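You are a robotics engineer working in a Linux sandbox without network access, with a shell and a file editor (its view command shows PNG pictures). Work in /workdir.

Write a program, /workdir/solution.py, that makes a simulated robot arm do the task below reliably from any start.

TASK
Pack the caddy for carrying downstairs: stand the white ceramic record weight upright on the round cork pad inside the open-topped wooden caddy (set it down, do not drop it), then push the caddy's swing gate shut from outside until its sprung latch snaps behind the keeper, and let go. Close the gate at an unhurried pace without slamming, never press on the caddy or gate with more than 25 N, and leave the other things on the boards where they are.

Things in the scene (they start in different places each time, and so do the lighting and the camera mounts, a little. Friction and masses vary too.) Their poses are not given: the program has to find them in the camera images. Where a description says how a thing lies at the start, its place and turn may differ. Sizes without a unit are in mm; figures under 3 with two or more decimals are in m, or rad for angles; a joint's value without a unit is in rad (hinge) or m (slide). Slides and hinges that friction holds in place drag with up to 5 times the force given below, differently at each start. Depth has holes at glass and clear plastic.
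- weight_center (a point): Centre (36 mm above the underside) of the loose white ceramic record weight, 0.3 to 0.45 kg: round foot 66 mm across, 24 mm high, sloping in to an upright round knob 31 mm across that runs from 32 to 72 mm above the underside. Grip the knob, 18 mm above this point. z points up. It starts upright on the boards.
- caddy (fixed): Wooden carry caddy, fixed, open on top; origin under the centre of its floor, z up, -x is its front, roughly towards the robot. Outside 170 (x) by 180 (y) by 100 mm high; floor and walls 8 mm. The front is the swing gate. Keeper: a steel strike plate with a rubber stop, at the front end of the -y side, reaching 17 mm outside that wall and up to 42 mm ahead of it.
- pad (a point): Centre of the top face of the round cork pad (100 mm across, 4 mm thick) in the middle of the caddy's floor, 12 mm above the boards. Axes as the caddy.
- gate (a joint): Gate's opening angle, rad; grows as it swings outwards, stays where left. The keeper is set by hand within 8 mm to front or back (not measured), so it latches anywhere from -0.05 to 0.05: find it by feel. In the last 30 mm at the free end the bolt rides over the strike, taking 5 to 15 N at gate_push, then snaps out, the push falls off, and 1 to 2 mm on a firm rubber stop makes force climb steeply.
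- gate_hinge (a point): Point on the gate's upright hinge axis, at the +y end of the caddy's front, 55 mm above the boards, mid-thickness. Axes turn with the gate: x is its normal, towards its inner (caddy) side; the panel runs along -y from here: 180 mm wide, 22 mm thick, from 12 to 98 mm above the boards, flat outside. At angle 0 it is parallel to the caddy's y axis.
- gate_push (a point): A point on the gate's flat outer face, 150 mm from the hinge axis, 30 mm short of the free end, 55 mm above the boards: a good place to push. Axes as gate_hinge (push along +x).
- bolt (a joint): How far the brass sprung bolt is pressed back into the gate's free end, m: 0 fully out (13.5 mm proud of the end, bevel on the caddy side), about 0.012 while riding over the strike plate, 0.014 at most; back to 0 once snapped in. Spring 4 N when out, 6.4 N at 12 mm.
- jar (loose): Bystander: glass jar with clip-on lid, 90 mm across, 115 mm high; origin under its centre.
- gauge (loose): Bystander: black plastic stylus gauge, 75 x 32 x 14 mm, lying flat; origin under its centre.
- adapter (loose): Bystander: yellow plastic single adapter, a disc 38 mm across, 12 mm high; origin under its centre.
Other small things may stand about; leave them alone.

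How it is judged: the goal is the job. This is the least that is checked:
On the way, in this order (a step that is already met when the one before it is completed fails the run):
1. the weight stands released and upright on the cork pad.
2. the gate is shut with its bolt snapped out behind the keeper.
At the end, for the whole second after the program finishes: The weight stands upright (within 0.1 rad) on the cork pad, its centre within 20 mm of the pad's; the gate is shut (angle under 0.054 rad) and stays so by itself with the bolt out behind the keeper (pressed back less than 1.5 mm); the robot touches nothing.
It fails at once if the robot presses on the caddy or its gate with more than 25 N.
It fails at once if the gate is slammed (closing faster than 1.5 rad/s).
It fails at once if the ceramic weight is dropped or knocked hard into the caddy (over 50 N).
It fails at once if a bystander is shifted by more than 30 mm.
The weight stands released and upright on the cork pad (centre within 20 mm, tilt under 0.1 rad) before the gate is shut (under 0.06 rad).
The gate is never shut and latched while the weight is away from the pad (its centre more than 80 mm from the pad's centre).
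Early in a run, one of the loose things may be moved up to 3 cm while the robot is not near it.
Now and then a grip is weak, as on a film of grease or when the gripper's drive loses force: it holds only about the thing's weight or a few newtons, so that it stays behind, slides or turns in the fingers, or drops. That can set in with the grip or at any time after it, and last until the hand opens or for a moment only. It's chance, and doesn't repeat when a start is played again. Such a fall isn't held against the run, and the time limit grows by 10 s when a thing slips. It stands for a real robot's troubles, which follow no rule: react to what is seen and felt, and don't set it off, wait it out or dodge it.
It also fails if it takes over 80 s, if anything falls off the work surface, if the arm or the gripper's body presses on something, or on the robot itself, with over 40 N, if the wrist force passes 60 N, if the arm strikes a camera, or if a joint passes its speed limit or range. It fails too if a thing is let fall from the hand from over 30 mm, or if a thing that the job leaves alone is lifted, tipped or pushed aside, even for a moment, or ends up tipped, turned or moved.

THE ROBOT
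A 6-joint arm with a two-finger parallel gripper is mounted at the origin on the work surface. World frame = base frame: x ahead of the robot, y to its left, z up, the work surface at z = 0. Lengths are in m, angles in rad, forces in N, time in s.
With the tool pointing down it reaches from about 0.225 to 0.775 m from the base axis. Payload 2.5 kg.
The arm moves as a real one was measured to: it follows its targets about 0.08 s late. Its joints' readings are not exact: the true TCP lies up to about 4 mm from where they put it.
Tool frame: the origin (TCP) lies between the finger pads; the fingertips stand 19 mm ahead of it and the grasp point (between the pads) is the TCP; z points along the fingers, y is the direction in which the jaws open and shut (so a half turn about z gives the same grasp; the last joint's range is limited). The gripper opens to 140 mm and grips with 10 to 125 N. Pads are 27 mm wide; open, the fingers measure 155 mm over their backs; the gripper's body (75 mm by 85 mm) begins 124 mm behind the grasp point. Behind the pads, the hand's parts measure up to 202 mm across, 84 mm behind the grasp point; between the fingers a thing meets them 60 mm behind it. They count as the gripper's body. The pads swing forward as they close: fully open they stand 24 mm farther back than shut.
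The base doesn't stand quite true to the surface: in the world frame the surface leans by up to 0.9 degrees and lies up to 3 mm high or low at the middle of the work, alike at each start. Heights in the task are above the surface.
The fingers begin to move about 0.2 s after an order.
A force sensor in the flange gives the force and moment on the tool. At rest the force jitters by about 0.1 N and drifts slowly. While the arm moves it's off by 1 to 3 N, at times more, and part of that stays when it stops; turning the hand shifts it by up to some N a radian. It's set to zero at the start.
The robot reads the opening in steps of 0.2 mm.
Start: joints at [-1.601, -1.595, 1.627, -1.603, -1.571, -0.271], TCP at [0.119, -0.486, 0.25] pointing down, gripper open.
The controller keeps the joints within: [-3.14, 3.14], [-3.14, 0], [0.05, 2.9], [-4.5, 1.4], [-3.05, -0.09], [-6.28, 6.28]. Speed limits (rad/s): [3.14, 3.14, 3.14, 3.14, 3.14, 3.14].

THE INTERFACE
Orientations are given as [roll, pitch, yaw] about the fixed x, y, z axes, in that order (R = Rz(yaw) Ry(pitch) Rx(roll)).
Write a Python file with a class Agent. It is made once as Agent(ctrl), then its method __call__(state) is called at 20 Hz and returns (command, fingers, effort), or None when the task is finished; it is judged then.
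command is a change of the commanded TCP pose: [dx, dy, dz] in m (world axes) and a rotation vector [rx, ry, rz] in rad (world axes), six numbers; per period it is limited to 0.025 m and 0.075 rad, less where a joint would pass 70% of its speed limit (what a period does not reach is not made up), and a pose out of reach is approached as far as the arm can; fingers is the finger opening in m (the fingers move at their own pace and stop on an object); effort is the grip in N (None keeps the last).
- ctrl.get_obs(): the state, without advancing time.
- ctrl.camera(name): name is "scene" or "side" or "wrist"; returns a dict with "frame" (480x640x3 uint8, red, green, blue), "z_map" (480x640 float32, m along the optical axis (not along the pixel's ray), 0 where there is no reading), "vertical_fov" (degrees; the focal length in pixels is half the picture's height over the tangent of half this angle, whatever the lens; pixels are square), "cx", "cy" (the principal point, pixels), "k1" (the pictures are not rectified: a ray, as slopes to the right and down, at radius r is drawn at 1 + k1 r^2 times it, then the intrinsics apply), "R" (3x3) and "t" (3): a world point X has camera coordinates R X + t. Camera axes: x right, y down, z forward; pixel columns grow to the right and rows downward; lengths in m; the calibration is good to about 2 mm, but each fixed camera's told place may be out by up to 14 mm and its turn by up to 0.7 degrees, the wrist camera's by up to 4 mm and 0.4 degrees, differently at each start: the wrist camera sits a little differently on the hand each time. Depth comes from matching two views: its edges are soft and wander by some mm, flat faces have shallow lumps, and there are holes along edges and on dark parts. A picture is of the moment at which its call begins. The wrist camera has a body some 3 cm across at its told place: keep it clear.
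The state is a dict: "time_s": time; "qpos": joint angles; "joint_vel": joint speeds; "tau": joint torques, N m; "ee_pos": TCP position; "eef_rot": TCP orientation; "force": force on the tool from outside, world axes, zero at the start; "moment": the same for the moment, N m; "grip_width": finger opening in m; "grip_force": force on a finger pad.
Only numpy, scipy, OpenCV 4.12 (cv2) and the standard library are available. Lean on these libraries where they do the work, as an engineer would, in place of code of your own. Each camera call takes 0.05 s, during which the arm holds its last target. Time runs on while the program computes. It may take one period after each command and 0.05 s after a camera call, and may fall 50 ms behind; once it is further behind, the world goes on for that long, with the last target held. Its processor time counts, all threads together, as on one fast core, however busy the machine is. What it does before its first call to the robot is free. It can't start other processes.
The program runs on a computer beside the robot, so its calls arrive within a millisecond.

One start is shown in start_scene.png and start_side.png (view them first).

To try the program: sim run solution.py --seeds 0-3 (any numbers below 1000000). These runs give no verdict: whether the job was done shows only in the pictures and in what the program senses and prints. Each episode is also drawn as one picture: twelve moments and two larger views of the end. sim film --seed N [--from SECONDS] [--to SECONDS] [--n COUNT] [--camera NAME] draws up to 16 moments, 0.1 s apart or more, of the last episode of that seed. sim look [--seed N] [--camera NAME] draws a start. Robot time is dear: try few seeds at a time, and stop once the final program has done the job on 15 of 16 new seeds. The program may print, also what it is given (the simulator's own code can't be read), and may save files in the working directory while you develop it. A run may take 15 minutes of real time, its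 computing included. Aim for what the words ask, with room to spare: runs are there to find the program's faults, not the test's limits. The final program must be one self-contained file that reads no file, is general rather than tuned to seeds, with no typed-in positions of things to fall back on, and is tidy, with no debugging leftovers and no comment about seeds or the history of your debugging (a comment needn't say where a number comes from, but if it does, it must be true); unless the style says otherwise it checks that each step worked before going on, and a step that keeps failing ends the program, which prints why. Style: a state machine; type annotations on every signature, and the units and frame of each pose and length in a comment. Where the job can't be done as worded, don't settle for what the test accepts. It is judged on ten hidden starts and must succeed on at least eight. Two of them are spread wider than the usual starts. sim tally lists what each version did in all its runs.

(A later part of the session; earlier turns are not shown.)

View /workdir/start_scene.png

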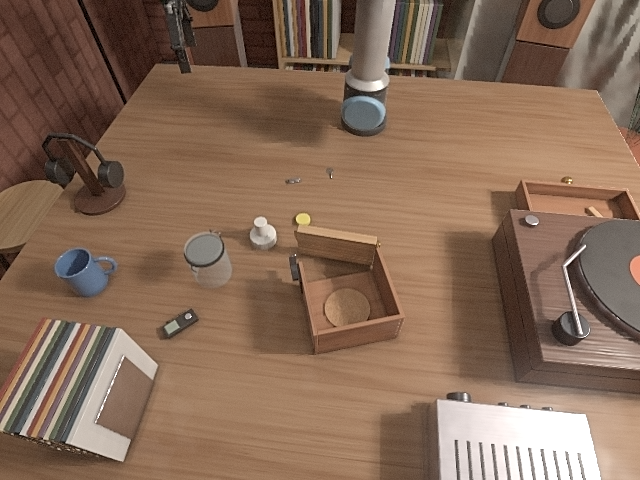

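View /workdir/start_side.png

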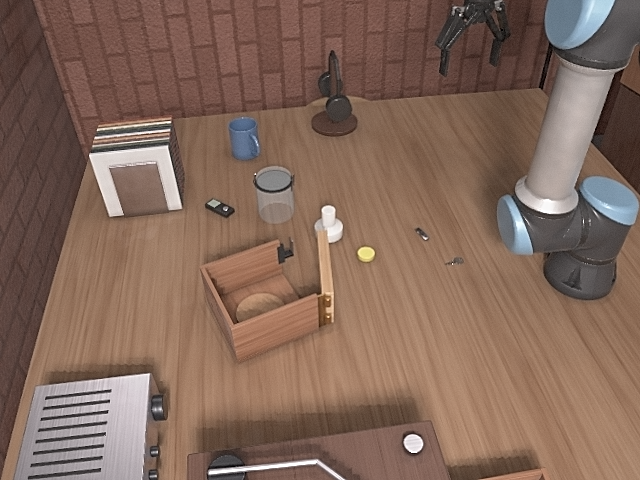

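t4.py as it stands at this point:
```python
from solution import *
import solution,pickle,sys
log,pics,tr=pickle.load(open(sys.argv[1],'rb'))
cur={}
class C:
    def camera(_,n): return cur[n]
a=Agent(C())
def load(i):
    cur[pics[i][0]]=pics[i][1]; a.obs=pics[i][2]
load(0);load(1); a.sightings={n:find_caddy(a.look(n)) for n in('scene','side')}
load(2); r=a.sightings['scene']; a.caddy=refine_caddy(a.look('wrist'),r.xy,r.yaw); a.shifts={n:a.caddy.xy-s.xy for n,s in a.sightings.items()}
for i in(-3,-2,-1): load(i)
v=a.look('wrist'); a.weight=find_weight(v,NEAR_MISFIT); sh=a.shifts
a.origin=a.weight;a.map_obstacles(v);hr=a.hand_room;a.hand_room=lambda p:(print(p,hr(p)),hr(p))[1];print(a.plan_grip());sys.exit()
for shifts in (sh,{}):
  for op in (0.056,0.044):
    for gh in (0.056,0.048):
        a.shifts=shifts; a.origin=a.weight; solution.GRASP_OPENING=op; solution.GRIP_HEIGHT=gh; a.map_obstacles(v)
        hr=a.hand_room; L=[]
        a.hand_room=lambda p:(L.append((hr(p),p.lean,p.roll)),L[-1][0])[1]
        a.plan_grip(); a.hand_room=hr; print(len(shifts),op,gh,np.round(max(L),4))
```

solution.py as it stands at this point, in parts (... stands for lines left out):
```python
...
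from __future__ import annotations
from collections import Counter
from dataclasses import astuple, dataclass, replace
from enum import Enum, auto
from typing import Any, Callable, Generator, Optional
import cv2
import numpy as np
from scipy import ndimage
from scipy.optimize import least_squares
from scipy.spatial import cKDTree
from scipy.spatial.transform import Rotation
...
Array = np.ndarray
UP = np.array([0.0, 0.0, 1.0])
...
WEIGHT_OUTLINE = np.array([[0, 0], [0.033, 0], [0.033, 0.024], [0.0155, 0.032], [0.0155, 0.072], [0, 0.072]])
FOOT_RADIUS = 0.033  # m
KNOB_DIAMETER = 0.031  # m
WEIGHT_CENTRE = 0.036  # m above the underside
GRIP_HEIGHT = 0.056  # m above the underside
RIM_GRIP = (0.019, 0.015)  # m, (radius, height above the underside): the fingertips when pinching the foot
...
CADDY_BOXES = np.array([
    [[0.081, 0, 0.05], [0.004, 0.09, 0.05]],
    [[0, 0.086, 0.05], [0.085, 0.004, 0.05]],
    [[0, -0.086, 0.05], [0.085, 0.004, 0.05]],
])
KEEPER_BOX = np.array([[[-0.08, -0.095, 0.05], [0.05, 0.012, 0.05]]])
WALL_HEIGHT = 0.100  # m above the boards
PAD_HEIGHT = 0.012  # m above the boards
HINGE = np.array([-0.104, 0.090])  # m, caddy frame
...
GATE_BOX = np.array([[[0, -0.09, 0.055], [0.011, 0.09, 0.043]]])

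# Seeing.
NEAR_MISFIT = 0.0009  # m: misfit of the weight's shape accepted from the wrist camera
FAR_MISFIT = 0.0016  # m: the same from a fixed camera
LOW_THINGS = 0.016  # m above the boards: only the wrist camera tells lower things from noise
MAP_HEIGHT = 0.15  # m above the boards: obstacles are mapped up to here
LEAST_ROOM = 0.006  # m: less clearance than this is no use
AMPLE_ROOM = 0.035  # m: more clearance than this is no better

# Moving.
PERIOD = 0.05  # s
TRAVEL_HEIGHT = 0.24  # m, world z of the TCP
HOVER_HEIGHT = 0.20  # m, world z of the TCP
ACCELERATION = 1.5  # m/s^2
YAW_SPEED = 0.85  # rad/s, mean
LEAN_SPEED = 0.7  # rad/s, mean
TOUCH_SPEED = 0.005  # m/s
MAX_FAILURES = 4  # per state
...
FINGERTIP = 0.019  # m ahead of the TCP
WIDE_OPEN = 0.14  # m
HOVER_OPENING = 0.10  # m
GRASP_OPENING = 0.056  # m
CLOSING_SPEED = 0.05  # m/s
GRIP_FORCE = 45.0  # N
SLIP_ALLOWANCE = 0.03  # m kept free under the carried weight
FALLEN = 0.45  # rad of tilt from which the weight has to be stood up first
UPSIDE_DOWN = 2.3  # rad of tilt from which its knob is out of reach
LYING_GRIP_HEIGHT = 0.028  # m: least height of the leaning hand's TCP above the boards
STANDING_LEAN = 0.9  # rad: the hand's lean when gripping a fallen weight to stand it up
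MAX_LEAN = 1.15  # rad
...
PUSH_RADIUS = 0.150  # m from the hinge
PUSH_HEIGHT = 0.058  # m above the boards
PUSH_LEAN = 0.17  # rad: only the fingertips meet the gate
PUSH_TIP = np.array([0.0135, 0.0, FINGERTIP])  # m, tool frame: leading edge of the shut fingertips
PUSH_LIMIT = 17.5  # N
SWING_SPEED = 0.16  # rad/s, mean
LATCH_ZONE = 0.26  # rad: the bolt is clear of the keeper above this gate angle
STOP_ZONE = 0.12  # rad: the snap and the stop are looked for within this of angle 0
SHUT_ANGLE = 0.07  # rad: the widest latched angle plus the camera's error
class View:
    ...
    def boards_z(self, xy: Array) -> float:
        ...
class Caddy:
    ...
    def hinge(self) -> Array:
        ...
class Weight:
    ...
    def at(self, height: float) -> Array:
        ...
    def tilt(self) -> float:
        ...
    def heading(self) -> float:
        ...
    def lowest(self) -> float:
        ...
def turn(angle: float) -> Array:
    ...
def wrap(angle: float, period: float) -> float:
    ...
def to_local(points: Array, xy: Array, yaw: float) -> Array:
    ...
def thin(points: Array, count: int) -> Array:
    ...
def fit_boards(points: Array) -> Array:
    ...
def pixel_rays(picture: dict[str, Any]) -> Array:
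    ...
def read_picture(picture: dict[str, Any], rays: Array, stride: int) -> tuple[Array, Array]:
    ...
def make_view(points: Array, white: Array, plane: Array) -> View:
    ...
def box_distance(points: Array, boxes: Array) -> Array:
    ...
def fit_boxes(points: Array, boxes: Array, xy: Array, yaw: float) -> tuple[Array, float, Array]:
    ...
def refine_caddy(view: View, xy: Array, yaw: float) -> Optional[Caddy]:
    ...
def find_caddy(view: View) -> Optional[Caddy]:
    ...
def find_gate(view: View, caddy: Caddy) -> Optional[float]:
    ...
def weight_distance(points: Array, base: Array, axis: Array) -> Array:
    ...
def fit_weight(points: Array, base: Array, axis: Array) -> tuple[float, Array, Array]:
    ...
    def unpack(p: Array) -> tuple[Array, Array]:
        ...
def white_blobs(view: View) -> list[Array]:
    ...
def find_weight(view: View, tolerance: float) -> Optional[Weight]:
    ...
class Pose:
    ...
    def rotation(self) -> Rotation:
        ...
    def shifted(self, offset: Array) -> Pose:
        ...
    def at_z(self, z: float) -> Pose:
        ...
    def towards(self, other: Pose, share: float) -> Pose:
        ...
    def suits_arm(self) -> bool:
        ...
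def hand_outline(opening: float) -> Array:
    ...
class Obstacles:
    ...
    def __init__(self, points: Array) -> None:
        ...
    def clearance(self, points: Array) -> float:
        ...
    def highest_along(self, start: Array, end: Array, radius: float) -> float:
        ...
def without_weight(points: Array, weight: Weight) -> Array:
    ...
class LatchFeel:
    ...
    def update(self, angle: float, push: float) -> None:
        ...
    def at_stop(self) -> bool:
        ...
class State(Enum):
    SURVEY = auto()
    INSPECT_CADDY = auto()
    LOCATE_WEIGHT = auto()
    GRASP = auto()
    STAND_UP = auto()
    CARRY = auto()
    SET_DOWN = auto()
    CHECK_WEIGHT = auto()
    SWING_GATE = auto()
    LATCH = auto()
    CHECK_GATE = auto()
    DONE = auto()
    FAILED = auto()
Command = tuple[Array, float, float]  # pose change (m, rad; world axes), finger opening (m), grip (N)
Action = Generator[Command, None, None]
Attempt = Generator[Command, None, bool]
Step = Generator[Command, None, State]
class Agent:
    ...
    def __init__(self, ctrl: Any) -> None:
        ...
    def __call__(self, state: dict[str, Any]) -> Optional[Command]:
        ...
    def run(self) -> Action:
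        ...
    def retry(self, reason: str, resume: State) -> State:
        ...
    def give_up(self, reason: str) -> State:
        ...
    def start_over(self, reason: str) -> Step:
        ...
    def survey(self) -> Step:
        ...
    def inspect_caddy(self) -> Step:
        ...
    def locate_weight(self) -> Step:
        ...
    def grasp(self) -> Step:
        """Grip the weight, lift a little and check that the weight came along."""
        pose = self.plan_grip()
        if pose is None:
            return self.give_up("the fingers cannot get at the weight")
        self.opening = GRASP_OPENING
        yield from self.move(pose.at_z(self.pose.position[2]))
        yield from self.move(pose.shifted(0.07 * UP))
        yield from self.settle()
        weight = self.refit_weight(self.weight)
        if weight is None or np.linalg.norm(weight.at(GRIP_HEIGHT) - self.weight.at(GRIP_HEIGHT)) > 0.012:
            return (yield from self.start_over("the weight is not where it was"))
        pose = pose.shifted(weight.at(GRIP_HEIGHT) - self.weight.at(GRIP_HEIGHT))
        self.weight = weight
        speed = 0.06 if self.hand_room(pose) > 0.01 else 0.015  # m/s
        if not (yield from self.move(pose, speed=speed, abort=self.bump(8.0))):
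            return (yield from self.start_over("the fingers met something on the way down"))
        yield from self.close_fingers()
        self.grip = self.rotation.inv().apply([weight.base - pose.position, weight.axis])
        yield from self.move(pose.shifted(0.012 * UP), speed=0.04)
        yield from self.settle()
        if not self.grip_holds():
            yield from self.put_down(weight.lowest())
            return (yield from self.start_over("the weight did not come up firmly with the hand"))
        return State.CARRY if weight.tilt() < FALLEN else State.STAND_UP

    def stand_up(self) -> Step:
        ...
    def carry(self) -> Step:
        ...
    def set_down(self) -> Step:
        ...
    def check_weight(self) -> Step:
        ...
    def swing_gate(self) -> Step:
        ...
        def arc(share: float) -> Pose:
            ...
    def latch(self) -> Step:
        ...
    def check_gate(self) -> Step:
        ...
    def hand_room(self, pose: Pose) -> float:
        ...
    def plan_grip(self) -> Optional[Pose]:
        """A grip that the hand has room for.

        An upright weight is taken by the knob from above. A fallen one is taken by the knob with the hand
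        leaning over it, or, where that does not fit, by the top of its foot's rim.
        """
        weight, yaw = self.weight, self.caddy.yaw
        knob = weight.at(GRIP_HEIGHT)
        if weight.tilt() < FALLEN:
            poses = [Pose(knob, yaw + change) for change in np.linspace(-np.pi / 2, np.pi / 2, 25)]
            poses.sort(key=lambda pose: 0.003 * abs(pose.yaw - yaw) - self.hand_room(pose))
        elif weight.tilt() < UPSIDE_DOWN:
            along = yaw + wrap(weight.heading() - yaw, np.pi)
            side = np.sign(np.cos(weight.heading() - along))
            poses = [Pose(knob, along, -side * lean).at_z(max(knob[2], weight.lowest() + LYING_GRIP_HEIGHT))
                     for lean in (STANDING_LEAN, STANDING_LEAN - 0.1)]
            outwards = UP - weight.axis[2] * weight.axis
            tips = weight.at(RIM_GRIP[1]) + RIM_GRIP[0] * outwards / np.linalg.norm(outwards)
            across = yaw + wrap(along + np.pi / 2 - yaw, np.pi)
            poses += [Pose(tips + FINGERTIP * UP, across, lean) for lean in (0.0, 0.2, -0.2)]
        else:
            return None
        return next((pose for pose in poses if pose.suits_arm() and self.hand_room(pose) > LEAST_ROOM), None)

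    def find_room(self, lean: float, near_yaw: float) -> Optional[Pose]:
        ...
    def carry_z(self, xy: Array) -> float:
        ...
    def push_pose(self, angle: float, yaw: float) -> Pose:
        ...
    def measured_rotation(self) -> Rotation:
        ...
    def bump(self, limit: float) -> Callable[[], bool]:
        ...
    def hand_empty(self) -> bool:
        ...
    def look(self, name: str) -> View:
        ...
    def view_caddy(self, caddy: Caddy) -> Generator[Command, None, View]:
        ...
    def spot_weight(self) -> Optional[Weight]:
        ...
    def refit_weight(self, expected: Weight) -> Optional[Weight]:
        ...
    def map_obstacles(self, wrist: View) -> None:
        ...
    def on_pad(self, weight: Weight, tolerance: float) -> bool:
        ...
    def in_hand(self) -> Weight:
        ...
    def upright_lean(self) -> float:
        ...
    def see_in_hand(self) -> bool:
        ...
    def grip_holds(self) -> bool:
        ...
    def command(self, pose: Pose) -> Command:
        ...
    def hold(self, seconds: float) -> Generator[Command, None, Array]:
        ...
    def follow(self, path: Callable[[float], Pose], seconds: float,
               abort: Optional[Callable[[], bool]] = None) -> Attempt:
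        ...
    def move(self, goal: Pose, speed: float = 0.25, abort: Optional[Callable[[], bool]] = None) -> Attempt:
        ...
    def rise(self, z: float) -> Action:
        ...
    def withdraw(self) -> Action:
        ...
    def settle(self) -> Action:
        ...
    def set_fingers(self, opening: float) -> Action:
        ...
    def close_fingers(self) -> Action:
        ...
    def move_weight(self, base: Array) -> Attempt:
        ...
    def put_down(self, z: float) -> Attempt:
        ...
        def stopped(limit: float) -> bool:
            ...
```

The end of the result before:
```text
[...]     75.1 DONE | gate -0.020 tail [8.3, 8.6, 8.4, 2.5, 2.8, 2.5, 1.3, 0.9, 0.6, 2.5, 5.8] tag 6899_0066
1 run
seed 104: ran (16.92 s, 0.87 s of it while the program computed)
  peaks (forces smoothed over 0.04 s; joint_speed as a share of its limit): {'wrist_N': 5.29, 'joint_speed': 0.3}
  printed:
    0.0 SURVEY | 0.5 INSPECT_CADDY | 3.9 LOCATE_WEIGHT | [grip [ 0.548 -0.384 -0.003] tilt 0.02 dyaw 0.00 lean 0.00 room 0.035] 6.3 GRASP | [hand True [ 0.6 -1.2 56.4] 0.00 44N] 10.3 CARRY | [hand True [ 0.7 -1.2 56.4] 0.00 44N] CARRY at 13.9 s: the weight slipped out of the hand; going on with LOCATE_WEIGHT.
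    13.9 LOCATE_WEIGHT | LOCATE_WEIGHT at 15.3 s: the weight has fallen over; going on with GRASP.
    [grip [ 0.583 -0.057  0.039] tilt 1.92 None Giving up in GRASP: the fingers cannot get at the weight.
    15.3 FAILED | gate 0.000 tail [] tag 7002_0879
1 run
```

```bash
cd /workdir; python3 - <<'E'
s=open('t4.py').read()
s=s.replace("print(a.plan_grip());","print(a.plan_grip());p=LAST[0];O=p.rotation().apply(hand_outline(GRASP_OPENING))+p.position-a.weight.boards_z*UP;d,i=a.obstacles.tree.query(O);k=np.argsort(d)[:4];print(O[k],a.obstacles.tree.data[i[k]],to_local(a.obstacles.tree.data[i[k]],a.caddy.xy,a.caddy.yaw));").replace("(print(p,hr(p)),hr(p))[1]","(print(p,hr(p)),hr(p),p.lean==0 and LAST.append(p))[1]").replace("cur={}","cur={};LAST=[]")
open('t4.py','w').write(s)
E
python3 t4.py data/run_7002_0879.pkl
```

```text
Pose(position=array([ 0.55116692, -0.01511856,  0.02771671]), yaw=-0.9212367049207141, lean=np.float64(0.8)) 0.0006898762341959011
Pose(position=array([ 0.57054684, -0.04063492,  0.07066259]), yaw=0.6495596218741825, lean=0.0) 0.004431848359101589
Pose(position=array([ 0.57054684, -0.04063492,  0.07066259]), yaw=0.6495596218741825, lean=0.2) 0.004068726084698328
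Pose(position=array([ 0.57054684, -0.04063492,  0.07066259]), yaw=0.6495596218741825, lean=-0.2) 0.0025080620863979592
None
[[ 0.56071801 -0.00289377  0.05060131]
 [ 0.56071801 -0.00289377  0.08900131]
 [ 0.56071801 -0.00289377  0.10180131]
 [ 0.56071801 -0.00289377  0.06340131]] [[ 5.64083955e-01 -7.41805718e-05  5.00000000e-02]
 [ 5.64083955e-01 -7.41805718e-05  9.00000000e-02]
 [ 5.64083955e-01 -7.41805718e-05  1.00000000e-01]
 [ 5.64083955e-01 -7.41805718e-05  6.00000000e-02]] [[-0.12183673 -0.107       0.05      ]
 [-0.12183673 -0.107       0.09      ]
 [-0.12183673 -0.107       0.1       ]
 [-0.12183673 -0.107       0.06      ]]
```

```bash
cd /workdir; python3 - <<'E'
s=open('solution.py').read()
def R(a,b):
    global s
    assert s.count(a)==1,(s.count(a),a)
    s=s.replace(a,b)
R('''            outwards = UP -''','''            poses = [pose for pose in poses if pose.suits_arm() and self.hand_room(pose) > TIGHT_ROOM]
            outwards = UP -''')
R('''            poses += [Pose(tips + FINGERTIP * UP, across, lean) for lean in (0.0, 0.2, -0.2)]
''','''            pinches = [Pose(tips + FINGERTIP * UP, across + change) for change in (0.0, 0.15, -0.15)]
            poses += sorted(pinches, key=lambda pose: -min(self.hand_room(pose), TIGHT_ROOM))
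''')
R("        return next((pose for pose in poses if pose.suits_arm() and self.hand_room(pose) > LEAST_ROOM), None)","        return next((pose for pose in poses if self.hand_room(pose) > LEAST_ROOM), None)")
R("LEAST_ROOM = 0.006  # m: less clearance than this is no use\n","LEAST_ROOM = 0.004  # m: less clearance than this is no use\nTIGHT_ROOM = 0.009  # m: less clearance than this calls for a slow approach\n")
R("self.hand_room(pose) > 0.01 else","self.hand_room(pose) > TIGHT_ROOM else")
open('solution.py','w').write(s)
E
(cat solution.py dev.py drop.py; echo DROP_AT=0.33) > try.py; sim run try.py --seeds 104| grep -v drawn; (cat solution.py dev.py drop.py; echo DROP_AT=0.14) > try.py; sim run try.py --seeds 3
```

```bash
cd /workdir; cat solution.py; awk 'length>120' solution.py
```

```text
seed 104: ran (16.97 s, 0.92 s of it while the program computed)
  peaks (forces smoothed over 0.04 s; joint_speed as a share of its limit): {'wrist_N': 5.3, 'joint_speed': 0.3}
  printed:
    0.0 SURVEY | 0.5 INSPECT_CADDY | 3.9 LOCATE_WEIGHT | [grip [ 0.548 -0.384 -0.003] tilt 0.01 dyaw 0.00 lean 0.00 room 0.035] 6.3 GRASP | [hand True [ 0.3 -1.1 56.3] 0.00 44N] 10.3 CARRY | [hand True [ 0.2 -1.  56.4] 0.01 44N] CARRY at 13.9 s: the weight slipped out of the hand; going on with LOCATE_WEIGHT.
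    13.9 LOCATE_WEIGHT | LOCATE_WEIGHT at 15.3 s: the weight has fallen over; going on with GRASP.
    [grip [ 0.584 -0.056  0.039] tilt 1.92 None Giving up in GRASP: the fingers cannot get at the weight.
    15.3 FAILED | gate 0.000 tail [] tag 7002_0880
1 run
seed 3: ran (74.19 s, 0.79 s of it while the program computed)
  peaks (forces smoothed over 0.04 s; joint_speed as a share of its limit): {'wrist_N': 10.55, 'joint_speed': 0.41}
  printed:
    0.0 SURVEY | 0.5 INSPECT_CADDY | 3.7 LOCATE_WEIGHT | [grip [ 0.35  -0.268 -0.004] tilt 0.00 dyaw 0.00 lean 0.00 room 0.035] 5.9 GRASP | [hand True [ 0.5 -1.1 56. ] 0.01 44N] 9.9 CARRY | [hand True [ 0.7 -1.1 56. ] 0.01 44N] CARRY at 14.1 s: the weight slipped out of the hand; going on with LOCATE_WEIGHT.
    14.1 LOCATE_WEIGHT | LOCATE_WEIGHT at 14.9 s: the weight has fallen over; going on with GRASP.
    [grip [0.618 0.018 0.046] tilt 1.83 dyaw -0.04 lean 0.00 room 0.008] 14.9 GRASP | [hand True [-3.  17.2 33.9] 1.84 42N] [room Pose(position=array([ 0.35 , -0.268,  0.052]), yaw=np.float64(1.3908887244144603), lean=-0.9) ] 22.4 STAND_UP | [hand True [-3.  17.3 33.7] 1.84 42N] 30.4 LOCATE_WEIGHT | LOCATE_WEIGHT at 31.1 s: the weight has fallen over; going on with GRASP.
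    [grip [ 0.339 -0.318  0.033] tilt 1.91 dyaw 1.42 lean -0.90 room 0.035] 31.1 GRASP | [hand True [-41.8   0.   34.3] 1.91 44N] [room Pose(position=array([ 0.35 , -0.268,  0.052]), yaw=np.float64(1.3908887244144603), lean=1.0066655877066066) ] 37.2 STAND_UP | [hand True [-42.   -0.3  34.3] 0.00 44N] 45.8 LOCATE_WEIGHT | [grip [ 0.348 -0.27  -0.004] tilt 0.02 dyaw 0.00 lean 0.00 room 0.035] 46.2 GRASP | [hand True [ 0.  -0.8 55.9] 0.01 44N] 51.9 CARRY | [hand True [ 0.  -1.2 56. ] 0.01 44N] 55.9 SET_DOWN | [hand True [-0.1 -0.8 56. ] 0.01 44N] [hand True [ 0.1 -0.7 56.1] 0.01 44N] 58.6 CHECK_WEIGHT | [off [ 0.6 -1.5] 0.03] 60.2 SWING_GATE | 65.5 LATCH | 71.1 CHECK_GATE | Done: the weight stands on the pad and the gate is latched.
    72.8 DONE | gate 0.033 tail [8.2, 8.7, 8.7, 1.2, 3.3, 3.2, 2.7, 1.3, 1.0, 1.9, 5.1] tag 6752_0681
seed 3 drawn, picture: /workdir/pics/film_38_3.png
1 run
```

```text
"""Stand the record weight on the caddy's cork pad, then push the gate shut until it latches.

Units are m, rad, N and s. Poses are in the world frame unless a comment says otherwise.
"Board coordinates" are world x and y with the height above the boards in place of z.
"""
from __future__ import annotations

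from collections import Counter
from dataclasses import astuple, dataclass, replace
from enum import Enum, auto
from typing import Any, Callable, Generator, Optional

import cv2
import numpy as np
from scipy import ndimage
from scipy.optimize import least_squares
from scipy.spatial import cKDTree
from scipy.spatial.transform import Rotation

cv2.setNumThreads(1)

Array = np.ndarray
UP = np.array([0.0, 0.0, 1.0])

# Weight: outline as (radius, height above its underside), m.
WEIGHT_OUTLINE = np.array([[0, 0], [0.033, 0], [0.033, 0.024], [0.0155, 0.032], [0.0155, 0.072], [0, 0.072]])
FOOT_RADIUS = 0.033  # m
KNOB_DIAMETER = 0.031  # m
WEIGHT_CENTRE = 0.036  # m above the underside
GRIP_HEIGHT = 0.056  # m above the underside
RIM_GRIP = (0.019, 0.015)  # m, (radius, height above the underside): the fingertips when pinching the foot

# Caddy: boxes as (centre, half size), m, caddy frame.
CADDY_BOXES = np.array([
    [[0.081, 0, 0.05], [0.004, 0.09, 0.05]],
    [[0, 0.086, 0.05], [0.085, 0.004, 0.05]],
    [[0, -0.086, 0.05], [0.085, 0.004, 0.05]],
])
KEEPER_BOX = np.array([[[-0.08, -0.095, 0.05], [0.05, 0.012, 0.05]]])
WALL_HEIGHT = 0.100  # m above the boards
PAD_HEIGHT = 0.012  # m above the boards
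HINGE = np.array([-0.104, 0.090])  # m, caddy frame

# Gate: m, gate frame (origin on the boards under the hinge, x towards the inner side).
GATE_BOX = np.array([[[0, -0.09, 0.055], [0.011, 0.09, 0.043]]])

# Seeing.
NEAR_MISFIT = 0.0009  # m: misfit of the weight's shape accepted from the wrist camera
FAR_MISFIT = 0.0016  # m: the same from a fixed camera
LOW_THINGS = 0.016  # m above the boards: only the wrist camera tells lower things from noise
MAP_HEIGHT = 0.15  # m above the boards: obstacles are mapped up to here
LEAST_ROOM = 0.004  # m: less clearance than this is no use
TIGHT_ROOM = 0.009  # m: less clearance than this calls for a slow approach
AMPLE_ROOM = 0.035  # m: more clearance than this is no better

# Moving.
PERIOD = 0.05  # s
TRAVEL_HEIGHT = 0.24  # m, world z of the TCP
HOVER_HEIGHT = 0.20  # m, world z of the TCP
ACCELERATION = 1.5  # m/s^2
YAW_SPEED = 0.85  # rad/s, mean
LEAN_SPEED = 0.7  # rad/s, mean
TOUCH_SPEED = 0.005  # m/s
MAX_FAILURES = 4  # per state

# Handling the weight.
FINGERTIP = 0.019  # m ahead of the TCP
WIDE_OPEN = 0.14  # m
HOVER_OPENING = 0.10  # m
GRASP_OPENING = 0.056  # m
CLOSING_SPEED = 0.05  # m/s
GRIP_FORCE = 45.0  # N
SLIP_ALLOWANCE = 0.03  # m kept free under the carried weight
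FALLEN = 0.45  # rad of tilt from which the weight has to be stood up first
UPSIDE_DOWN = 2.3  # rad of tilt from which its knob is out of reach
LYING_GRIP_HEIGHT = 0.028  # m: least height of the leaning hand's TCP above the boards
STANDING_LEAN = 0.9  # rad: the hand's lean when gripping a fallen weight to stand it up
MAX_LEAN = 1.15  # rad

# Pushing the gate.
PUSH_RADIUS = 0.150  # m from the hinge
PUSH_HEIGHT = 0.058  # m above the boards
PUSH_LEAN = 0.17  # rad: only the fingertips meet the gate
PUSH_TIP = np.array([0.0135, 0.0, FINGERTIP])  # m, tool frame: leading edge of the shut fingertips
PUSH_LIMIT = 17.5  # N
SWING_SPEED = 0.16  # rad/s, mean
LATCH_ZONE = 0.26  # rad: the bolt is clear of the keeper above this gate angle
STOP_ZONE = 0.12  # rad: the snap and the stop are looked for within this of angle 0
SHUT_ANGLE = 0.07  # rad: the widest latched angle plus the camera's error


# ---------------------------------------------------------------- perception

@dataclass(frozen=True)
class View:
    """The trustworthy pixels of one camera picture."""
    points: Array  # (n, 3) m, board coordinates
    white: Array  # (n,) whether the pixel is white or light grey
    plane: Array  # the boards: world z = plane @ (x, y, 1), m

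    def boards_z(self, xy: Array) -> float:
        """World z of the boards under world xy, m."""
        return float(self.plane @ [xy[0], xy[1], 1.0])


@dataclass(frozen=True)
class Caddy:
    xy: Array  # m, world: centre of the floor and of the pad
    yaw: float  # rad, world
    z: float  # m, world: the boards under it

    def hinge(self) -> Array:
        """World xy of the gate's hinge, m."""
        return self.xy + turn(self.yaw) @ HINGE


@dataclass(frozen=True)
class Weight:
    base: Array  # m, world: centre of the underside
    axis: Array  # unit vector, world: from the underside to the knob
    boards_z: float  # m, world: the boards under it

    def at(self, height: float) -> Array:
        """World point on the axis, `height` m from the underside."""
        return self.base + height * self.axis

    def tilt(self) -> float:
        """Angle from upright, rad."""
        return float(np.arccos(np.clip(self.axis[2], -1, 1)))

    def heading(self) -> float:
        """World direction in which the knob of a fallen weight points, rad."""
        return float(np.arctan2(self.axis[1], self.axis[0]))

    def lowest(self) -> float:
        """World z of its lowest point, m."""
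        return float(self.base[2] + (WEIGHT_OUTLINE @ [-np.sin(self.tilt()), self.axis[2]]).min())


def turn(angle: float) -> Array:
    """2x2 rotation by `angle` rad."""
    return np.array([[np.cos(angle), -np.sin(angle)], [np.sin(angle), np.cos(angle)]])


def wrap(angle: float, period: float) -> float:
    """The angle (rad) brought to within half a `period` of zero."""
    return (angle + period / 2) % period - period / 2


def to_local(points: Array, xy: Array, yaw: float) -> Array:
    """Points in board coordinates, expressed in an upright frame at world `xy` (m) and `yaw` (rad)."""
    return np.column_stack([(points[:, :2] - xy) @ turn(yaw), points[:, 2]])


def thin(points: Array, count: int) -> Array:
    """At most `count` evenly picked rows."""
    return points[::max(1, -(-len(points) // count))]


def fit_boards(points: Array) -> Array:
    """Plane z = plane @ (x, y, 1) through the world points (m) that lie on the boards."""
    points = thin(points[np.abs(points[:, 2]) < 0.04], 3000)
    if len(points) < 100:
        return np.zeros(3)
    design = np.column_stack([points[:, :2], np.ones(len(points))])
    plane = np.array([0.0, 0.0, np.median(points[:, 2])])
    for band in (0.02, 0.01, 0.005, 0.003, 0.003):
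        near = np.abs(points[:, 2] - design @ plane) < band
        plane = np.linalg.lstsq(design[near], points[near, 2], rcond=None)[0]
    return plane


def pixel_rays(picture: dict[str, Any]) -> Array:
    """(rows, columns, 3) ray of every pixel at unit depth, camera frame."""
    rows, columns = picture["z_map"].shape
    focal = rows / 2 / np.tan(np.radians(picture["vertical_fov"]) / 2)
    matrix = np.array([[focal, 0, picture["cx"]], [0, focal, picture["cy"]], [0, 0, 1]])
    pixels = np.dstack(np.meshgrid(np.arange(columns), np.arange(rows))).astype(np.float32)
    slopes = cv2.undistortPoints(pixels.reshape(-1, 1, 2), matrix, np.array([picture["k1"], 0, 0, 0]))
    return np.dstack([slopes.reshape(rows, columns, 2), np.ones((rows, columns), np.float32)])


def read_picture(picture: dict[str, Any], rays: Array, stride: int) -> tuple[Array, Array]:
    """World points (m) of the pixels away from depth edges, and which of them are white."""
    depth, kernel = picture["z_map"], np.ones((3, 3), np.uint8)
    step = cv2.dilate(depth, kernel) - cv2.erode(np.where(depth > 0, depth, np.float32(9)), kernel)
    good = ((depth > 0) & (step < 0.025 * depth))[::stride, ::stride]
    in_camera = rays[::stride, ::stride][good] * depth[::stride, ::stride][good][:, None]
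    hsv = cv2.cvtColor(picture["frame"], cv2.COLOR_RGB2HSV)[::stride, ::stride][good]
    return (in_camera - picture["t"]) @ picture["R"], (hsv[:, 1] < 60) & (hsv[:, 2] > 75)


def make_view(points: Array, white: Array, plane: Array) -> View:
    """View of world points (m), measured from the boards' plane."""
    heights = points[:, 2] - points[:, :2] @ plane[:2] - plane[2]
    return View(np.column_stack([points[:, :2], heights]), white, plane)


def box_distance(points: Array, boxes: Array) -> Array:
    """Signed distance (m) from points to the nearest box, both in the same frame."""
    beyond = np.abs(points[:, None] - boxes[:, 0]) - boxes[:, 1]
    return (np.linalg.norm(np.maximum(beyond, 0), axis=2) + np.minimum(beyond.max(axis=2), 0)).min(axis=1)


def fit_boxes(points: Array, boxes: Array, xy: Array, yaw: float) -> tuple[Array, float, Array]:
    """Refine the world xy (m) and yaw (rad) of upright panels; also gives the matched points, panel frame.

    The top edges are matched to the panels' mid-planes first, so that a thin panel's two faces are not confused.
    """
    mid_planes = boxes.copy()
    mid_planes[np.arange(len(boxes)), 1, boxes[:, 1].argmin(axis=1)] = 0
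    mid_planes[:, 1, 2] = 1.0
    top_edges = points[points[:, 2] > boxes[0, :, 2].sum() - 0.006]
    pose = np.array([*xy, yaw])
    for seen, model, band in ((top_edges, mid_planes, 0.035), (top_edges, mid_planes, 0.015), (points, boxes, 0.004)):
        near = thin(seen[box_distance(to_local(seen, pose[:2], pose[2]), model) < band], 1200)
        if len(near) < 30:
            return pose[:2], float(pose[2]), np.empty((0, 3))
        pose = least_squares(lambda p: box_distance(to_local(near, p[:2], p[2]), model), pose,
                             loss="soft_l1", f_scale=band / 2, x_scale=[1, 1, 10], max_nfev=15).x
    return pose[:2], float(pose[2]), to_local(near, pose[:2], pose[2])


def refine_caddy(view: View, xy: Array, yaw: float) -> Optional[Caddy]:
    """Fit the three walls from a guess (world, m and rad); None unless all three are seen."""
    points = view.points[(view.points[:, 2] > 0.03) & (view.points[:, 2] < 0.11)]
    points = points[np.linalg.norm(points[:, :2] - xy, axis=1) < 0.16]
    xy, yaw, matched = fit_boxes(points[to_local(points, xy, yaw)[:, 0] > -0.07], CADDY_BOXES, xy, yaw)
    x, y, _ = matched.T
    if min(np.sum((x > 0.07) & (np.abs(y) < 0.06)), *(np.sum((x < 0.06) & (side * y > 0.07)) for side in (-1, 1))) < 20:
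        return None
    return Caddy(xy, yaw, view.boards_z(xy))


def find_caddy(view: View) -> Optional[Caddy]:
    """Match the walls' U-shaped rim against a plan of everything in reach, then refine it."""
    cell, reach = 0.005, 0.95  # m
    edges = np.arange(-reach, reach + cell / 2, cell)
    ahead = edges[edges > 0]
    high = view.points[view.points[:, 2] > 0.07]
    rim, taller = (np.histogram2d(p[:, 0], p[:, 1], (ahead, edges))[0] > 0
                   for p in (high[high[:, 2] < 0.11], high[high[:, 2] > 0.12]))
    plan = (rim & ~taller).astype(np.float32)
    grid = np.mgrid[-28:29, -28:29].reshape(2, -1).T * cell
    grid = np.column_stack([grid, np.full(len(grid), 0.05)])
    best_score, best_xy, best_yaw = -np.inf, np.zeros(2), 0.0
    for yaw in np.arange(-1.3, 1.31, 0.1):
        local = to_local(grid, np.zeros(2), yaw)
        distance = box_distance(local, CADDY_BOXES)
        wall, empty = distance < 0.002, (distance > 0.012) & (distance < 0.04) & (local[:, 0] > -0.07)
        template = (wall / wall.sum() - 2.0 * empty / empty.sum()).reshape(57, 57).astype(np.float32)
        _, score, _, (column, row) = cv2.minMaxLoc(cv2.filter2D(plan, -1, template))
        if score > best_score:
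            best_score, best_xy, best_yaw = score, np.array([ahead[row], edges[column]]) + cell / 2, yaw
    return refine_caddy(view, best_xy, best_yaw) if best_score > 0.4 else None


def find_gate(view: View, caddy: Caddy) -> Optional[float]:
    """The gate's opening angle, rad; None if its panel is not seen."""
    points = view.points[(view.points[:, 2] > 0.075) & (view.points[:, 2] < 0.11)]
    local = to_local(points, caddy.hinge(), caddy.yaw)
    radius, bearing = np.hypot(local[:, 0], local[:, 1]), np.arctan2(-local[:, 0], -local[:, 1])
    swept = (radius > 0.05) & (radius < 0.17) & (bearing > -0.15) & (bearing < 2.0)
    if swept.sum() < 50:
        return None
    counts, edges = np.histogram(bearing[swept], np.arange(-0.15, 2.0, 0.02))
    guess = edges[np.argmax(ndimage.gaussian_filter1d(counts.astype(float), 3, mode="constant"))]
    _, yaw, matched = fit_boxes(points[radius < 0.2], GATE_BOX, caddy.hinge(), caddy.yaw - guess)
    if len(matched) < 50 or np.ptp(matched[:, 1]) < 0.1:
        return None
    return caddy.yaw - yaw


def weight_distance(points: Array, base: Array, axis: Array) -> Array:
    """Distance (m) from points to the surface of a weight, all in the same frame."""
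    height = (points - base) @ axis
    radius = np.linalg.norm(points - base - height[:, None] * axis, axis=1)
    offset = np.column_stack([radius, height])[:, None] - WEIGHT_OUTLINE[:-1]
    side = np.diff(WEIGHT_OUTLINE, axis=0)
    along = np.clip((offset * side).sum(axis=2) / (side ** 2).sum(axis=1), 0, 1)
    return np.linalg.norm(offset - along[..., None] * side, axis=2).min(axis=1)


def fit_weight(points: Array, base: Array, axis: Array) -> tuple[float, Array, Array]:
    """Refine base (m) and axis from a guess, in the points' frame.

    Gives the misfit first: the mean distance (m) of the nearest 80% of the points, so that a neighbour's
    points do not spoil it. It is infinite unless both knob and foot are seen.
    """
    across = np.linalg.svd(axis[None])[2][1:]

    def unpack(p: Array) -> tuple[Array, Array]:
        leaned = axis + p[3:] @ across
        leaned /= np.linalg.norm(leaned)
        return p[:3] - WEIGHT_CENTRE * leaned, leaned

    fit = least_squares(lambda p: weight_distance(points, *unpack(p)), [*(base + WEIGHT_CENTRE * axis), 0, 0],
                        loss="cauchy", f_scale=0.002, x_scale=[1, 1, 1, 30, 30], max_nfev=30)
    base, axis = unpack(fit.x)
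    nearest = np.argsort(fit.fun)[:int(0.8 * len(points))]
    on_knob = np.mean((points[nearest] - base) @ axis > WEIGHT_CENTRE)
    return float(fit.fun[nearest].mean()) if 0.1 < on_knob < 0.85 else np.inf, base, axis


def white_blobs(view: View) -> list[Array]:
    """Separate white things of about the weight's size, each as points in board coordinates (m)."""
    x, y, height = view.points.T
    points = view.points[view.white & (height > 0.008) & (height < 0.092) & (x > 0) & (np.abs(np.hypot(x, y) - 0.53) < 0.3)]
    if len(points) == 0:
        return []
    cells = ((points[:, :2] - points[:, :2].min(axis=0)) / 0.004).astype(int)
    plan = np.zeros(cells.max(axis=0) + 1, bool)
    plan[tuple(cells.T)] = True
    labels = ndimage.label(ndimage.binary_dilation(plan))[0][tuple(cells.T)]
    blobs = [points[labels == label] for label in np.flatnonzero(np.bincount(labels) >= 60)]
    spans = [np.ptp(np.percentile(blob, [2, 98], axis=0), axis=0) for blob in blobs]
    return [blob for blob, span in zip(blobs, spans) if 0.04 < span[:2].max() < 0.125 and span[2] > 0.025]


def find_weight(view: View, tolerance: float) -> Optional[Weight]:
< truncated lines 321-712 >
...w = self.weight, self.caddy.yaw
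        knob = weight.at(GRIP_HEIGHT)
        if weight.tilt() < FALLEN:
            poses = [Pose(knob, yaw + change) for change in np.linspace(-np.pi / 2, np.pi / 2, 25)]
            poses.sort(key=lambda pose: 0.003 * abs(pose.yaw - yaw) - self.hand_room(pose))
        elif weight.tilt() < UPSIDE_DOWN:
            along = yaw + wrap(weight.heading() - yaw, np.pi)
            side = np.sign(np.cos(weight.heading() - along))
            poses = [Pose(knob, along, -side * lean).at_z(max(knob[2], weight.lowest() + LYING_GRIP_HEIGHT))
                     for lean in (STANDING_LEAN, STANDING_LEAN - 0.1)]
            poses = [pose for pose in poses if pose.suits_arm() and self.hand_room(pose) > TIGHT_ROOM]
            outwards = UP - weight.axis[2] * weight.axis
            tips = weight.at(RIM_GRIP[1]) + RIM_GRIP[0] * outwards / np.linalg.norm(outwards)
            across = yaw + wrap(along + np.pi / 2 - yaw, np.pi)
            pinches = [Pose(tips + FINGERTIP * UP, across + change) for change in (0.0, 0.15, -0.15)]
            poses += sorted(pinches, key=lambda pose: -min(self.hand_room(pose), TIGHT_ROOM))
        else:
            return None
        return next((pose for pose in poses if self.hand_room(pose) > LEAST_ROOM), None)

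    def find_room(self, lean: float, near_yaw: float) -> Optional[Pose]:
        """A hand pose at `lean` (rad) with free boards under it, near the weight's origin and world `near_yaw`."""
        footprint = np.array([[*turn(angle) @ [radius, 0], 0] for radius in (0.02, 0.04, 0.06) for angle in range(12)])
        first = self.origin.at(GRIP_HEIGHT)
        best, best_score = None, 0.0
        for dx, dy in np.mgrid[-2:3, -2:3].reshape(2, -1).T * 0.035:
            position = first + [dx, dy, 0]
            if not 0.38 < np.hypot(*position[:2]) < 0.62:
                continue
            room = self.obstacles.clearance(footprint + [*position[:2], 0])
            for yaw in self.caddy.yaw + np.linspace(-2.4, 2.4, 17):
                pose = Pose(position, yaw, lean)
                cost = 0.05 * np.hypot(dx, dy) + 0.002 * abs(wrap(yaw - near_yaw, 2 * np.pi))
                if room - cost > best_score and pose.suits_arm():
                    low = pose.at_z(self.origin.boards_z + LYING_GRIP_HEIGHT)
                    score = min(room, self.hand_room(low)) - cost
                    if score > best_score:
                        best, best_score = pose, score
        return best

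    def carry_z(self, xy: Array) -> float:
        """World z (m) at which the held weight's underside clears everything on the way to world `xy`."""
        start = self.in_hand().at(WEIGHT_CENTRE)[:2]
        if np.abs((np.array([start, xy]) - self.caddy.xy) @ turn(self.caddy.yaw)).max() < 0.06:
            return self.caddy.z + PAD_HEIGHT + SLIP_ALLOWANCE
        return self.caddy.z + self.obstacles.highest_along(start, xy, FOOT_RADIUS + 0.03) + SLIP_ALLOWANCE

    def push_pose(self, angle: float, yaw: float) -> Pose:
        """The hand at world `yaw` with its fingertips on the gate's outer face at gate `angle` (rad)."""
        xy = self.caddy.hinge() + turn(self.caddy.yaw - angle) @ [-GATE_BOX[0, 1, 0], -PUSH_RADIUS]
        pose = Pose(np.array([*xy, self.caddy.z + PUSH_HEIGHT]), yaw, PUSH_LEAN)
        return pose.shifted(-pose.rotation().apply(PUSH_TIP))

    # ------------------------------------------------------------ sensing

    def measured_rotation(self) -> Rotation:
        return Rotation.from_euler("xyz", self.obs["eef_rot"])

    def bump(self, limit: float) -> Callable[[], bool]:
        """Test for the force having changed by `limit` N from its present value."""
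        start = np.array(self.obs["force"])
        return lambda: bool(np.linalg.norm(self.obs["force"] - start) > limit)

    def hand_empty(self) -> bool:
        return bool(self.obs["grip_width"] < KNOB_DIAMETER - 0.012)

    def look(self, name: str) -> View:
        """Picture of the work area from one camera, without the hand."""
        picture = self.ctrl.camera(name)
        if name not in self.rays:
            self.rays[name] = pixel_rays(picture)
        points, white = read_picture(picture, self.rays[name], 2 if name == "wrist" else 1)
        points[:, :2] += self.shifts.get(name, 0.0)
        x, y, z = ((points - self.obs["ee_pos"]) @ self.measured_rotation().as_matrix()).T  # m, tool frame
        pads = (np.abs(x) < 0.02) & (np.abs(y) > self.obs["grip_width"] / 2 - 0.004) & (z < 0.024)
        hand = (np.abs(x) < 0.045) & (np.abs(y) < 0.11) & (pads | (z < -0.04))
        radius = np.hypot(points[:, 0], points[:, 1])
        keep = (points[:, 0] > 0.1) & (radius > 0.2) & (radius < 0.95) & ~hand
        view = make_view(points[keep], white[keep], fit_boards(points[keep]))
        if self.caddy is not None:  # the steel keeper and glare on the walls are not the weight
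            local = to_local(view.points[view.white], self.caddy.xy, self.caddy.yaw)
            view.white[view.white.copy()] = box_distance(local, np.vstack([CADDY_BOXES, KEEPER_BOX])) > 0.004
        return view

    def view_caddy(self, caddy: Caddy) -> Generator[Command, None, View]:
        """Go to where the wrist camera sees the whole caddy and its gate, and look."""
        yield from self.rise(caddy.z + WALL_HEIGHT + 0.06)
        self.opening = WIDE_OPEN
        xy = caddy.xy + turn(caddy.yaw) @ [-0.075, 0.0]
        yield from self.move(Pose(np.array([*xy, TRAVEL_HEIGHT]), caddy.yaw))
        yield from self.set_fingers(WIDE_OPEN)
        yield from self.settle()
        return self.look("wrist")

    def spot_weight(self) -> Optional[Weight]:
        """Rough pose of the weight from whichever camera sees it."""
        for name, tolerance in (("wrist", NEAR_MISFIT), ("scene", FAR_MISFIT), ("side", FAR_MISFIT)):
            weight = find_weight(self.look(name), tolerance)
            if weight is not None and all(np.linalg.norm(weight.base - p) > 0.03 for p in self.false_sightings):
                return weight
        return None

    def refit_weight(self, expected: Weight) -> Optional[Weight]:
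        """Measure with the wrist camera a weight that is about where expected, or has slid down from there."""
        view = self.look("wrist")
        points = view.points[view.white & (view.points[:, 2] > 0.004)]
        points[:, 2] += points[:, :2] @ view.plane[:2] + view.plane[2]
        points = points[np.linalg.norm(points - expected.at(WEIGHT_CENTRE) + 0.01 * UP, axis=1) < 0.06]
        if len(points) < 60:
            return None
        fits = [fit_weight(thin(points, 300), expected.base - slid * UP, expected.axis) for slid in (0.0, 0.02)]
        misfit, base, axis = min(fits, key=lambda fit: fit[0])
        return replace(expected, base=base, axis=axis) if misfit < NEAR_MISFIT else None

    def map_obstacles(self, wrist: View) -> None:
        """Map everything but the weight that stands below the hovering hand."""
        near = without_weight(wrist.points[wrist.points[:, 2] > 0.0025], self.weight)
        if self.origin is None:
            self.origin, self.clutter = self.weight, near[near[:, 2] < LOW_THINGS]
        far = np.vstack([np.empty((0, 3))] + [self.look(name).points for name in self.shifts])
        points = np.vstack([near, without_weight(far[far[:, 2] > LOW_THINGS], self.weight)])
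        points = points[(points[:, 2] > LOW_THINGS) & (points[:, 2] < MAP_HEIGHT)]
        centre, half = KEEPER_BOX[0]  # its thin strike plate hardly shows in depth
        keeper = centre + half * np.mgrid[-1:1:50j, -1:1:12j, 1:2].reshape(3, -1).T
        keeper[:, :2] = self.caddy.xy + keeper[:, :2] @ turn(self.caddy.yaw).T
        self.obstacles = Obstacles(np.vstack([points, keeper, self.clutter]))

    def on_pad(self, weight: Weight, tolerance: float) -> bool:
        """Whether the weight stands upright within `tolerance` m of the pad's centre."""
        return bool(weight.tilt() < 0.1 and np.linalg.norm(weight.at(WEIGHT_CENTRE)[:2] - self.caddy.xy) < tolerance)

    def in_hand(self) -> Weight:
        """Where the weight is if it has not moved in the fingers since it was last seen."""
        base, axis = self.rotation.apply(self.grip)
        return replace(self.weight, base=self.pose.position + base, axis=axis)

    def upright_lean(self) -> float:
        """The hand's lean (rad) at which the held weight is upright."""
        return float(np.arctan2(self.grip[1, 0], -self.grip[1, 2]))

    def see_in_hand(self) -> bool:
        """Note how the weight sits between the fingers; False if it is not seen there."""
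        weight = None if self.hand_empty() else self.refit_weight(self.in_hand())
        if weight is not None:
            self.grip = self.measured_rotation().inv().apply([weight.base - self.obs["ee_pos"], weight.axis])
        return weight is not None

    def grip_holds(self) -> bool:
        """Whether the fingers press firmly and the weight has neither slid nor turned in them."""
        before = self.in_hand()
        if not self.see_in_hand() or self.obs["grip_force"] < GRIP_FORCE / 2:
            return False
        now = self.in_hand()
        return bool(before.at(WEIGHT_CENTRE)[2] - now.at(WEIGHT_CENTRE)[2] < 0.005 and now.tilt() < before.tilt() + 0.2)

    # ------------------------------------------------------------ motion

    def command(self, pose: Pose) -> Command:
        """One period's step to a pose."""
        rotation = pose.rotation()
        change = np.concatenate([pose.position - self.pose.position, (rotation * self.rotation.inv()).as_rotvec()])
        self.pose, self.rotation = pose, rotation
        return change, self.opening, GRIP_FORCE

    def hold(self, seconds: float) -> Generator[Command, None, Array]:
        """Stand still; gives the force (N, world) over the last periods."""
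        forces = []
        for _ in range(round(seconds / PERIOD)):
            yield self.command(self.pose)
            forces.append(self.obs["force"])
        return np.mean(forces[-3:], axis=0)

    def follow(self, path: Callable[[float], Pose], seconds: float,
               abort: Optional[Callable[[], bool]] = None) -> Attempt:
        """Ease along `path` from 0 to 1; False if `abort` stopped it."""
        count = int(np.ceil(seconds / PERIOD))
        for u in np.arange(1, count + 1) / max(count, 1):
            if abort is not None and abort():
                if np.linalg.norm(self.obs["ee_pos"] - self.pose.position) < 0.02:
                    yield self.command(replace(self.pose, position=np.array(self.obs["ee_pos"])))
                return False
            yield self.command(path(u * u * (3 - 2 * u)))
        return True

    def move(self, goal: Pose, speed: float = 0.25, abort: Optional[Callable[[], bool]] = None) -> Attempt:
        """Straight line to a pose at a mean `speed` (m/s); False if `abort` stopped it."""
        start = self.pose
        distance = np.linalg.norm(goal.position - start.position)
        turning = np.hypot((goal.yaw - start.yaw) / YAW_SPEED, (goal.lean - start.lean) / LEAN_SPEED)
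        seconds = max(distance / speed, np.sqrt(6 * distance / ACCELERATION), turning)
        return (yield from self.follow(lambda share: start.towards(goal, share), seconds, abort))

    def rise(self, z: float) -> Action:
        """Straight up to at least world `z`, m."""
        yield from self.move(self.pose.at_z(max(z, self.pose.position[2])))

    def withdraw(self) -> Action:
        """Take the empty hand up, point it down and open it."""
        self.opening = min(self.opening, GRASP_OPENING)
        yield from self.rise(HOVER_HEIGHT)
        self.opening = HOVER_OPENING
        yield from self.move(replace(self.pose, lean=0.0))
        yield from self.set_fingers(HOVER_OPENING)
        yield from self.settle()

    def settle(self) -> Action:
        """Wait for the arm to stop, and make up for any part of the last move that the controller cut short."""
        yield from self.hold(0.25)
        goal = self.pose
        if (np.linalg.norm(self.obs["ee_pos"] - goal.position) > 0.003
                or (self.measured_rotation() * self.rotation.inv()).magnitude() > 0.015):
            yield from self.hold(0.2)
            self.rotation = self.measured_rotation()
            self.pose = replace(goal, position=np.array(self.obs["ee_pos"]))
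            yield from self.move(goal, speed=0.1)
            yield from self.hold(0.25)

    def set_fingers(self, opening: float) -> Action:
        """Order a finger opening (m) and wait until the fingers are there or have stopped."""
        self.opening = opening
        widths = [self.obs["grip_width"]]
        while abs(widths[-1] - opening) > 0.002 and (len(widths) < 8 or np.ptp(widths[-3:]) > 0.0005):
            yield from self.hold(PERIOD)
            widths.append(self.obs["grip_width"])

    def close_fingers(self) -> Action:
        """Meet the knob gently, then grip it."""
        for opening in np.arange(self.opening, KNOB_DIAMETER - 0.006, -CLOSING_SPEED * PERIOD):
            self.opening = float(opening)
            yield from self.hold(PERIOD)
        yield from self.set_fingers(0.0)

    def move_weight(self, base: Array) -> Attempt:
        """Bring the held weight's underside to a world point (m); False if it is lost on the way."""
        goal = self.pose.shifted(base - self.in_hand().base)
        return (yield from self.move(goal, speed=0.2, abort=self.hand_empty))

    def put_down(self, z: float) -> Attempt:
        """Lower the held weight onto a surface at about world `z` (m) and let go; False if that is not felt."""
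        if self.in_hand().lowest() > z + SLIP_ALLOWANCE + 0.015:
            drop = self.in_hand().lowest() - z - SLIP_ALLOWANCE
            yield from self.move(self.pose.shifted(-drop * UP), speed=0.15, abort=self.hand_empty)
        tare = yield from self.hold(0.25)
        self.see_in_hand()
        gap = max(self.in_hand().lowest() - z, 0.0)
        floor = self.pose.position[2] - gap - 0.008

        def stopped(limit: float) -> bool:
            """Whether the weight is gone or the surface takes `limit` N."""
            return self.hand_empty() or bool(self.obs["force"][2] - tare[2] > limit)

        touched = not (yield from self.move(self.pose.shifted(-max(gap - 0.005, 0.0) * UP), speed=0.04,
                                            abort=lambda: stopped(5.0)))
        if not touched:
            tare = yield from self.hold(0.25)
        while not touched and self.pose.position[2] > floor:
            yield self.command(self.pose.shifted(-TOUCH_SPEED * PERIOD * UP))
            touched = stopped(2.5)
        touched = touched and not self.hand_empty()
        if not self.hand_empty():
            yield from self.set_fingers(GRASP_OPENING)
        return touched
    points = view.points[view.white & (height > 0.008) & (height < 0.092) & (x > 0) & (np.abs(np.hypot(x, y) - 0.53) < 0.3)]
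```

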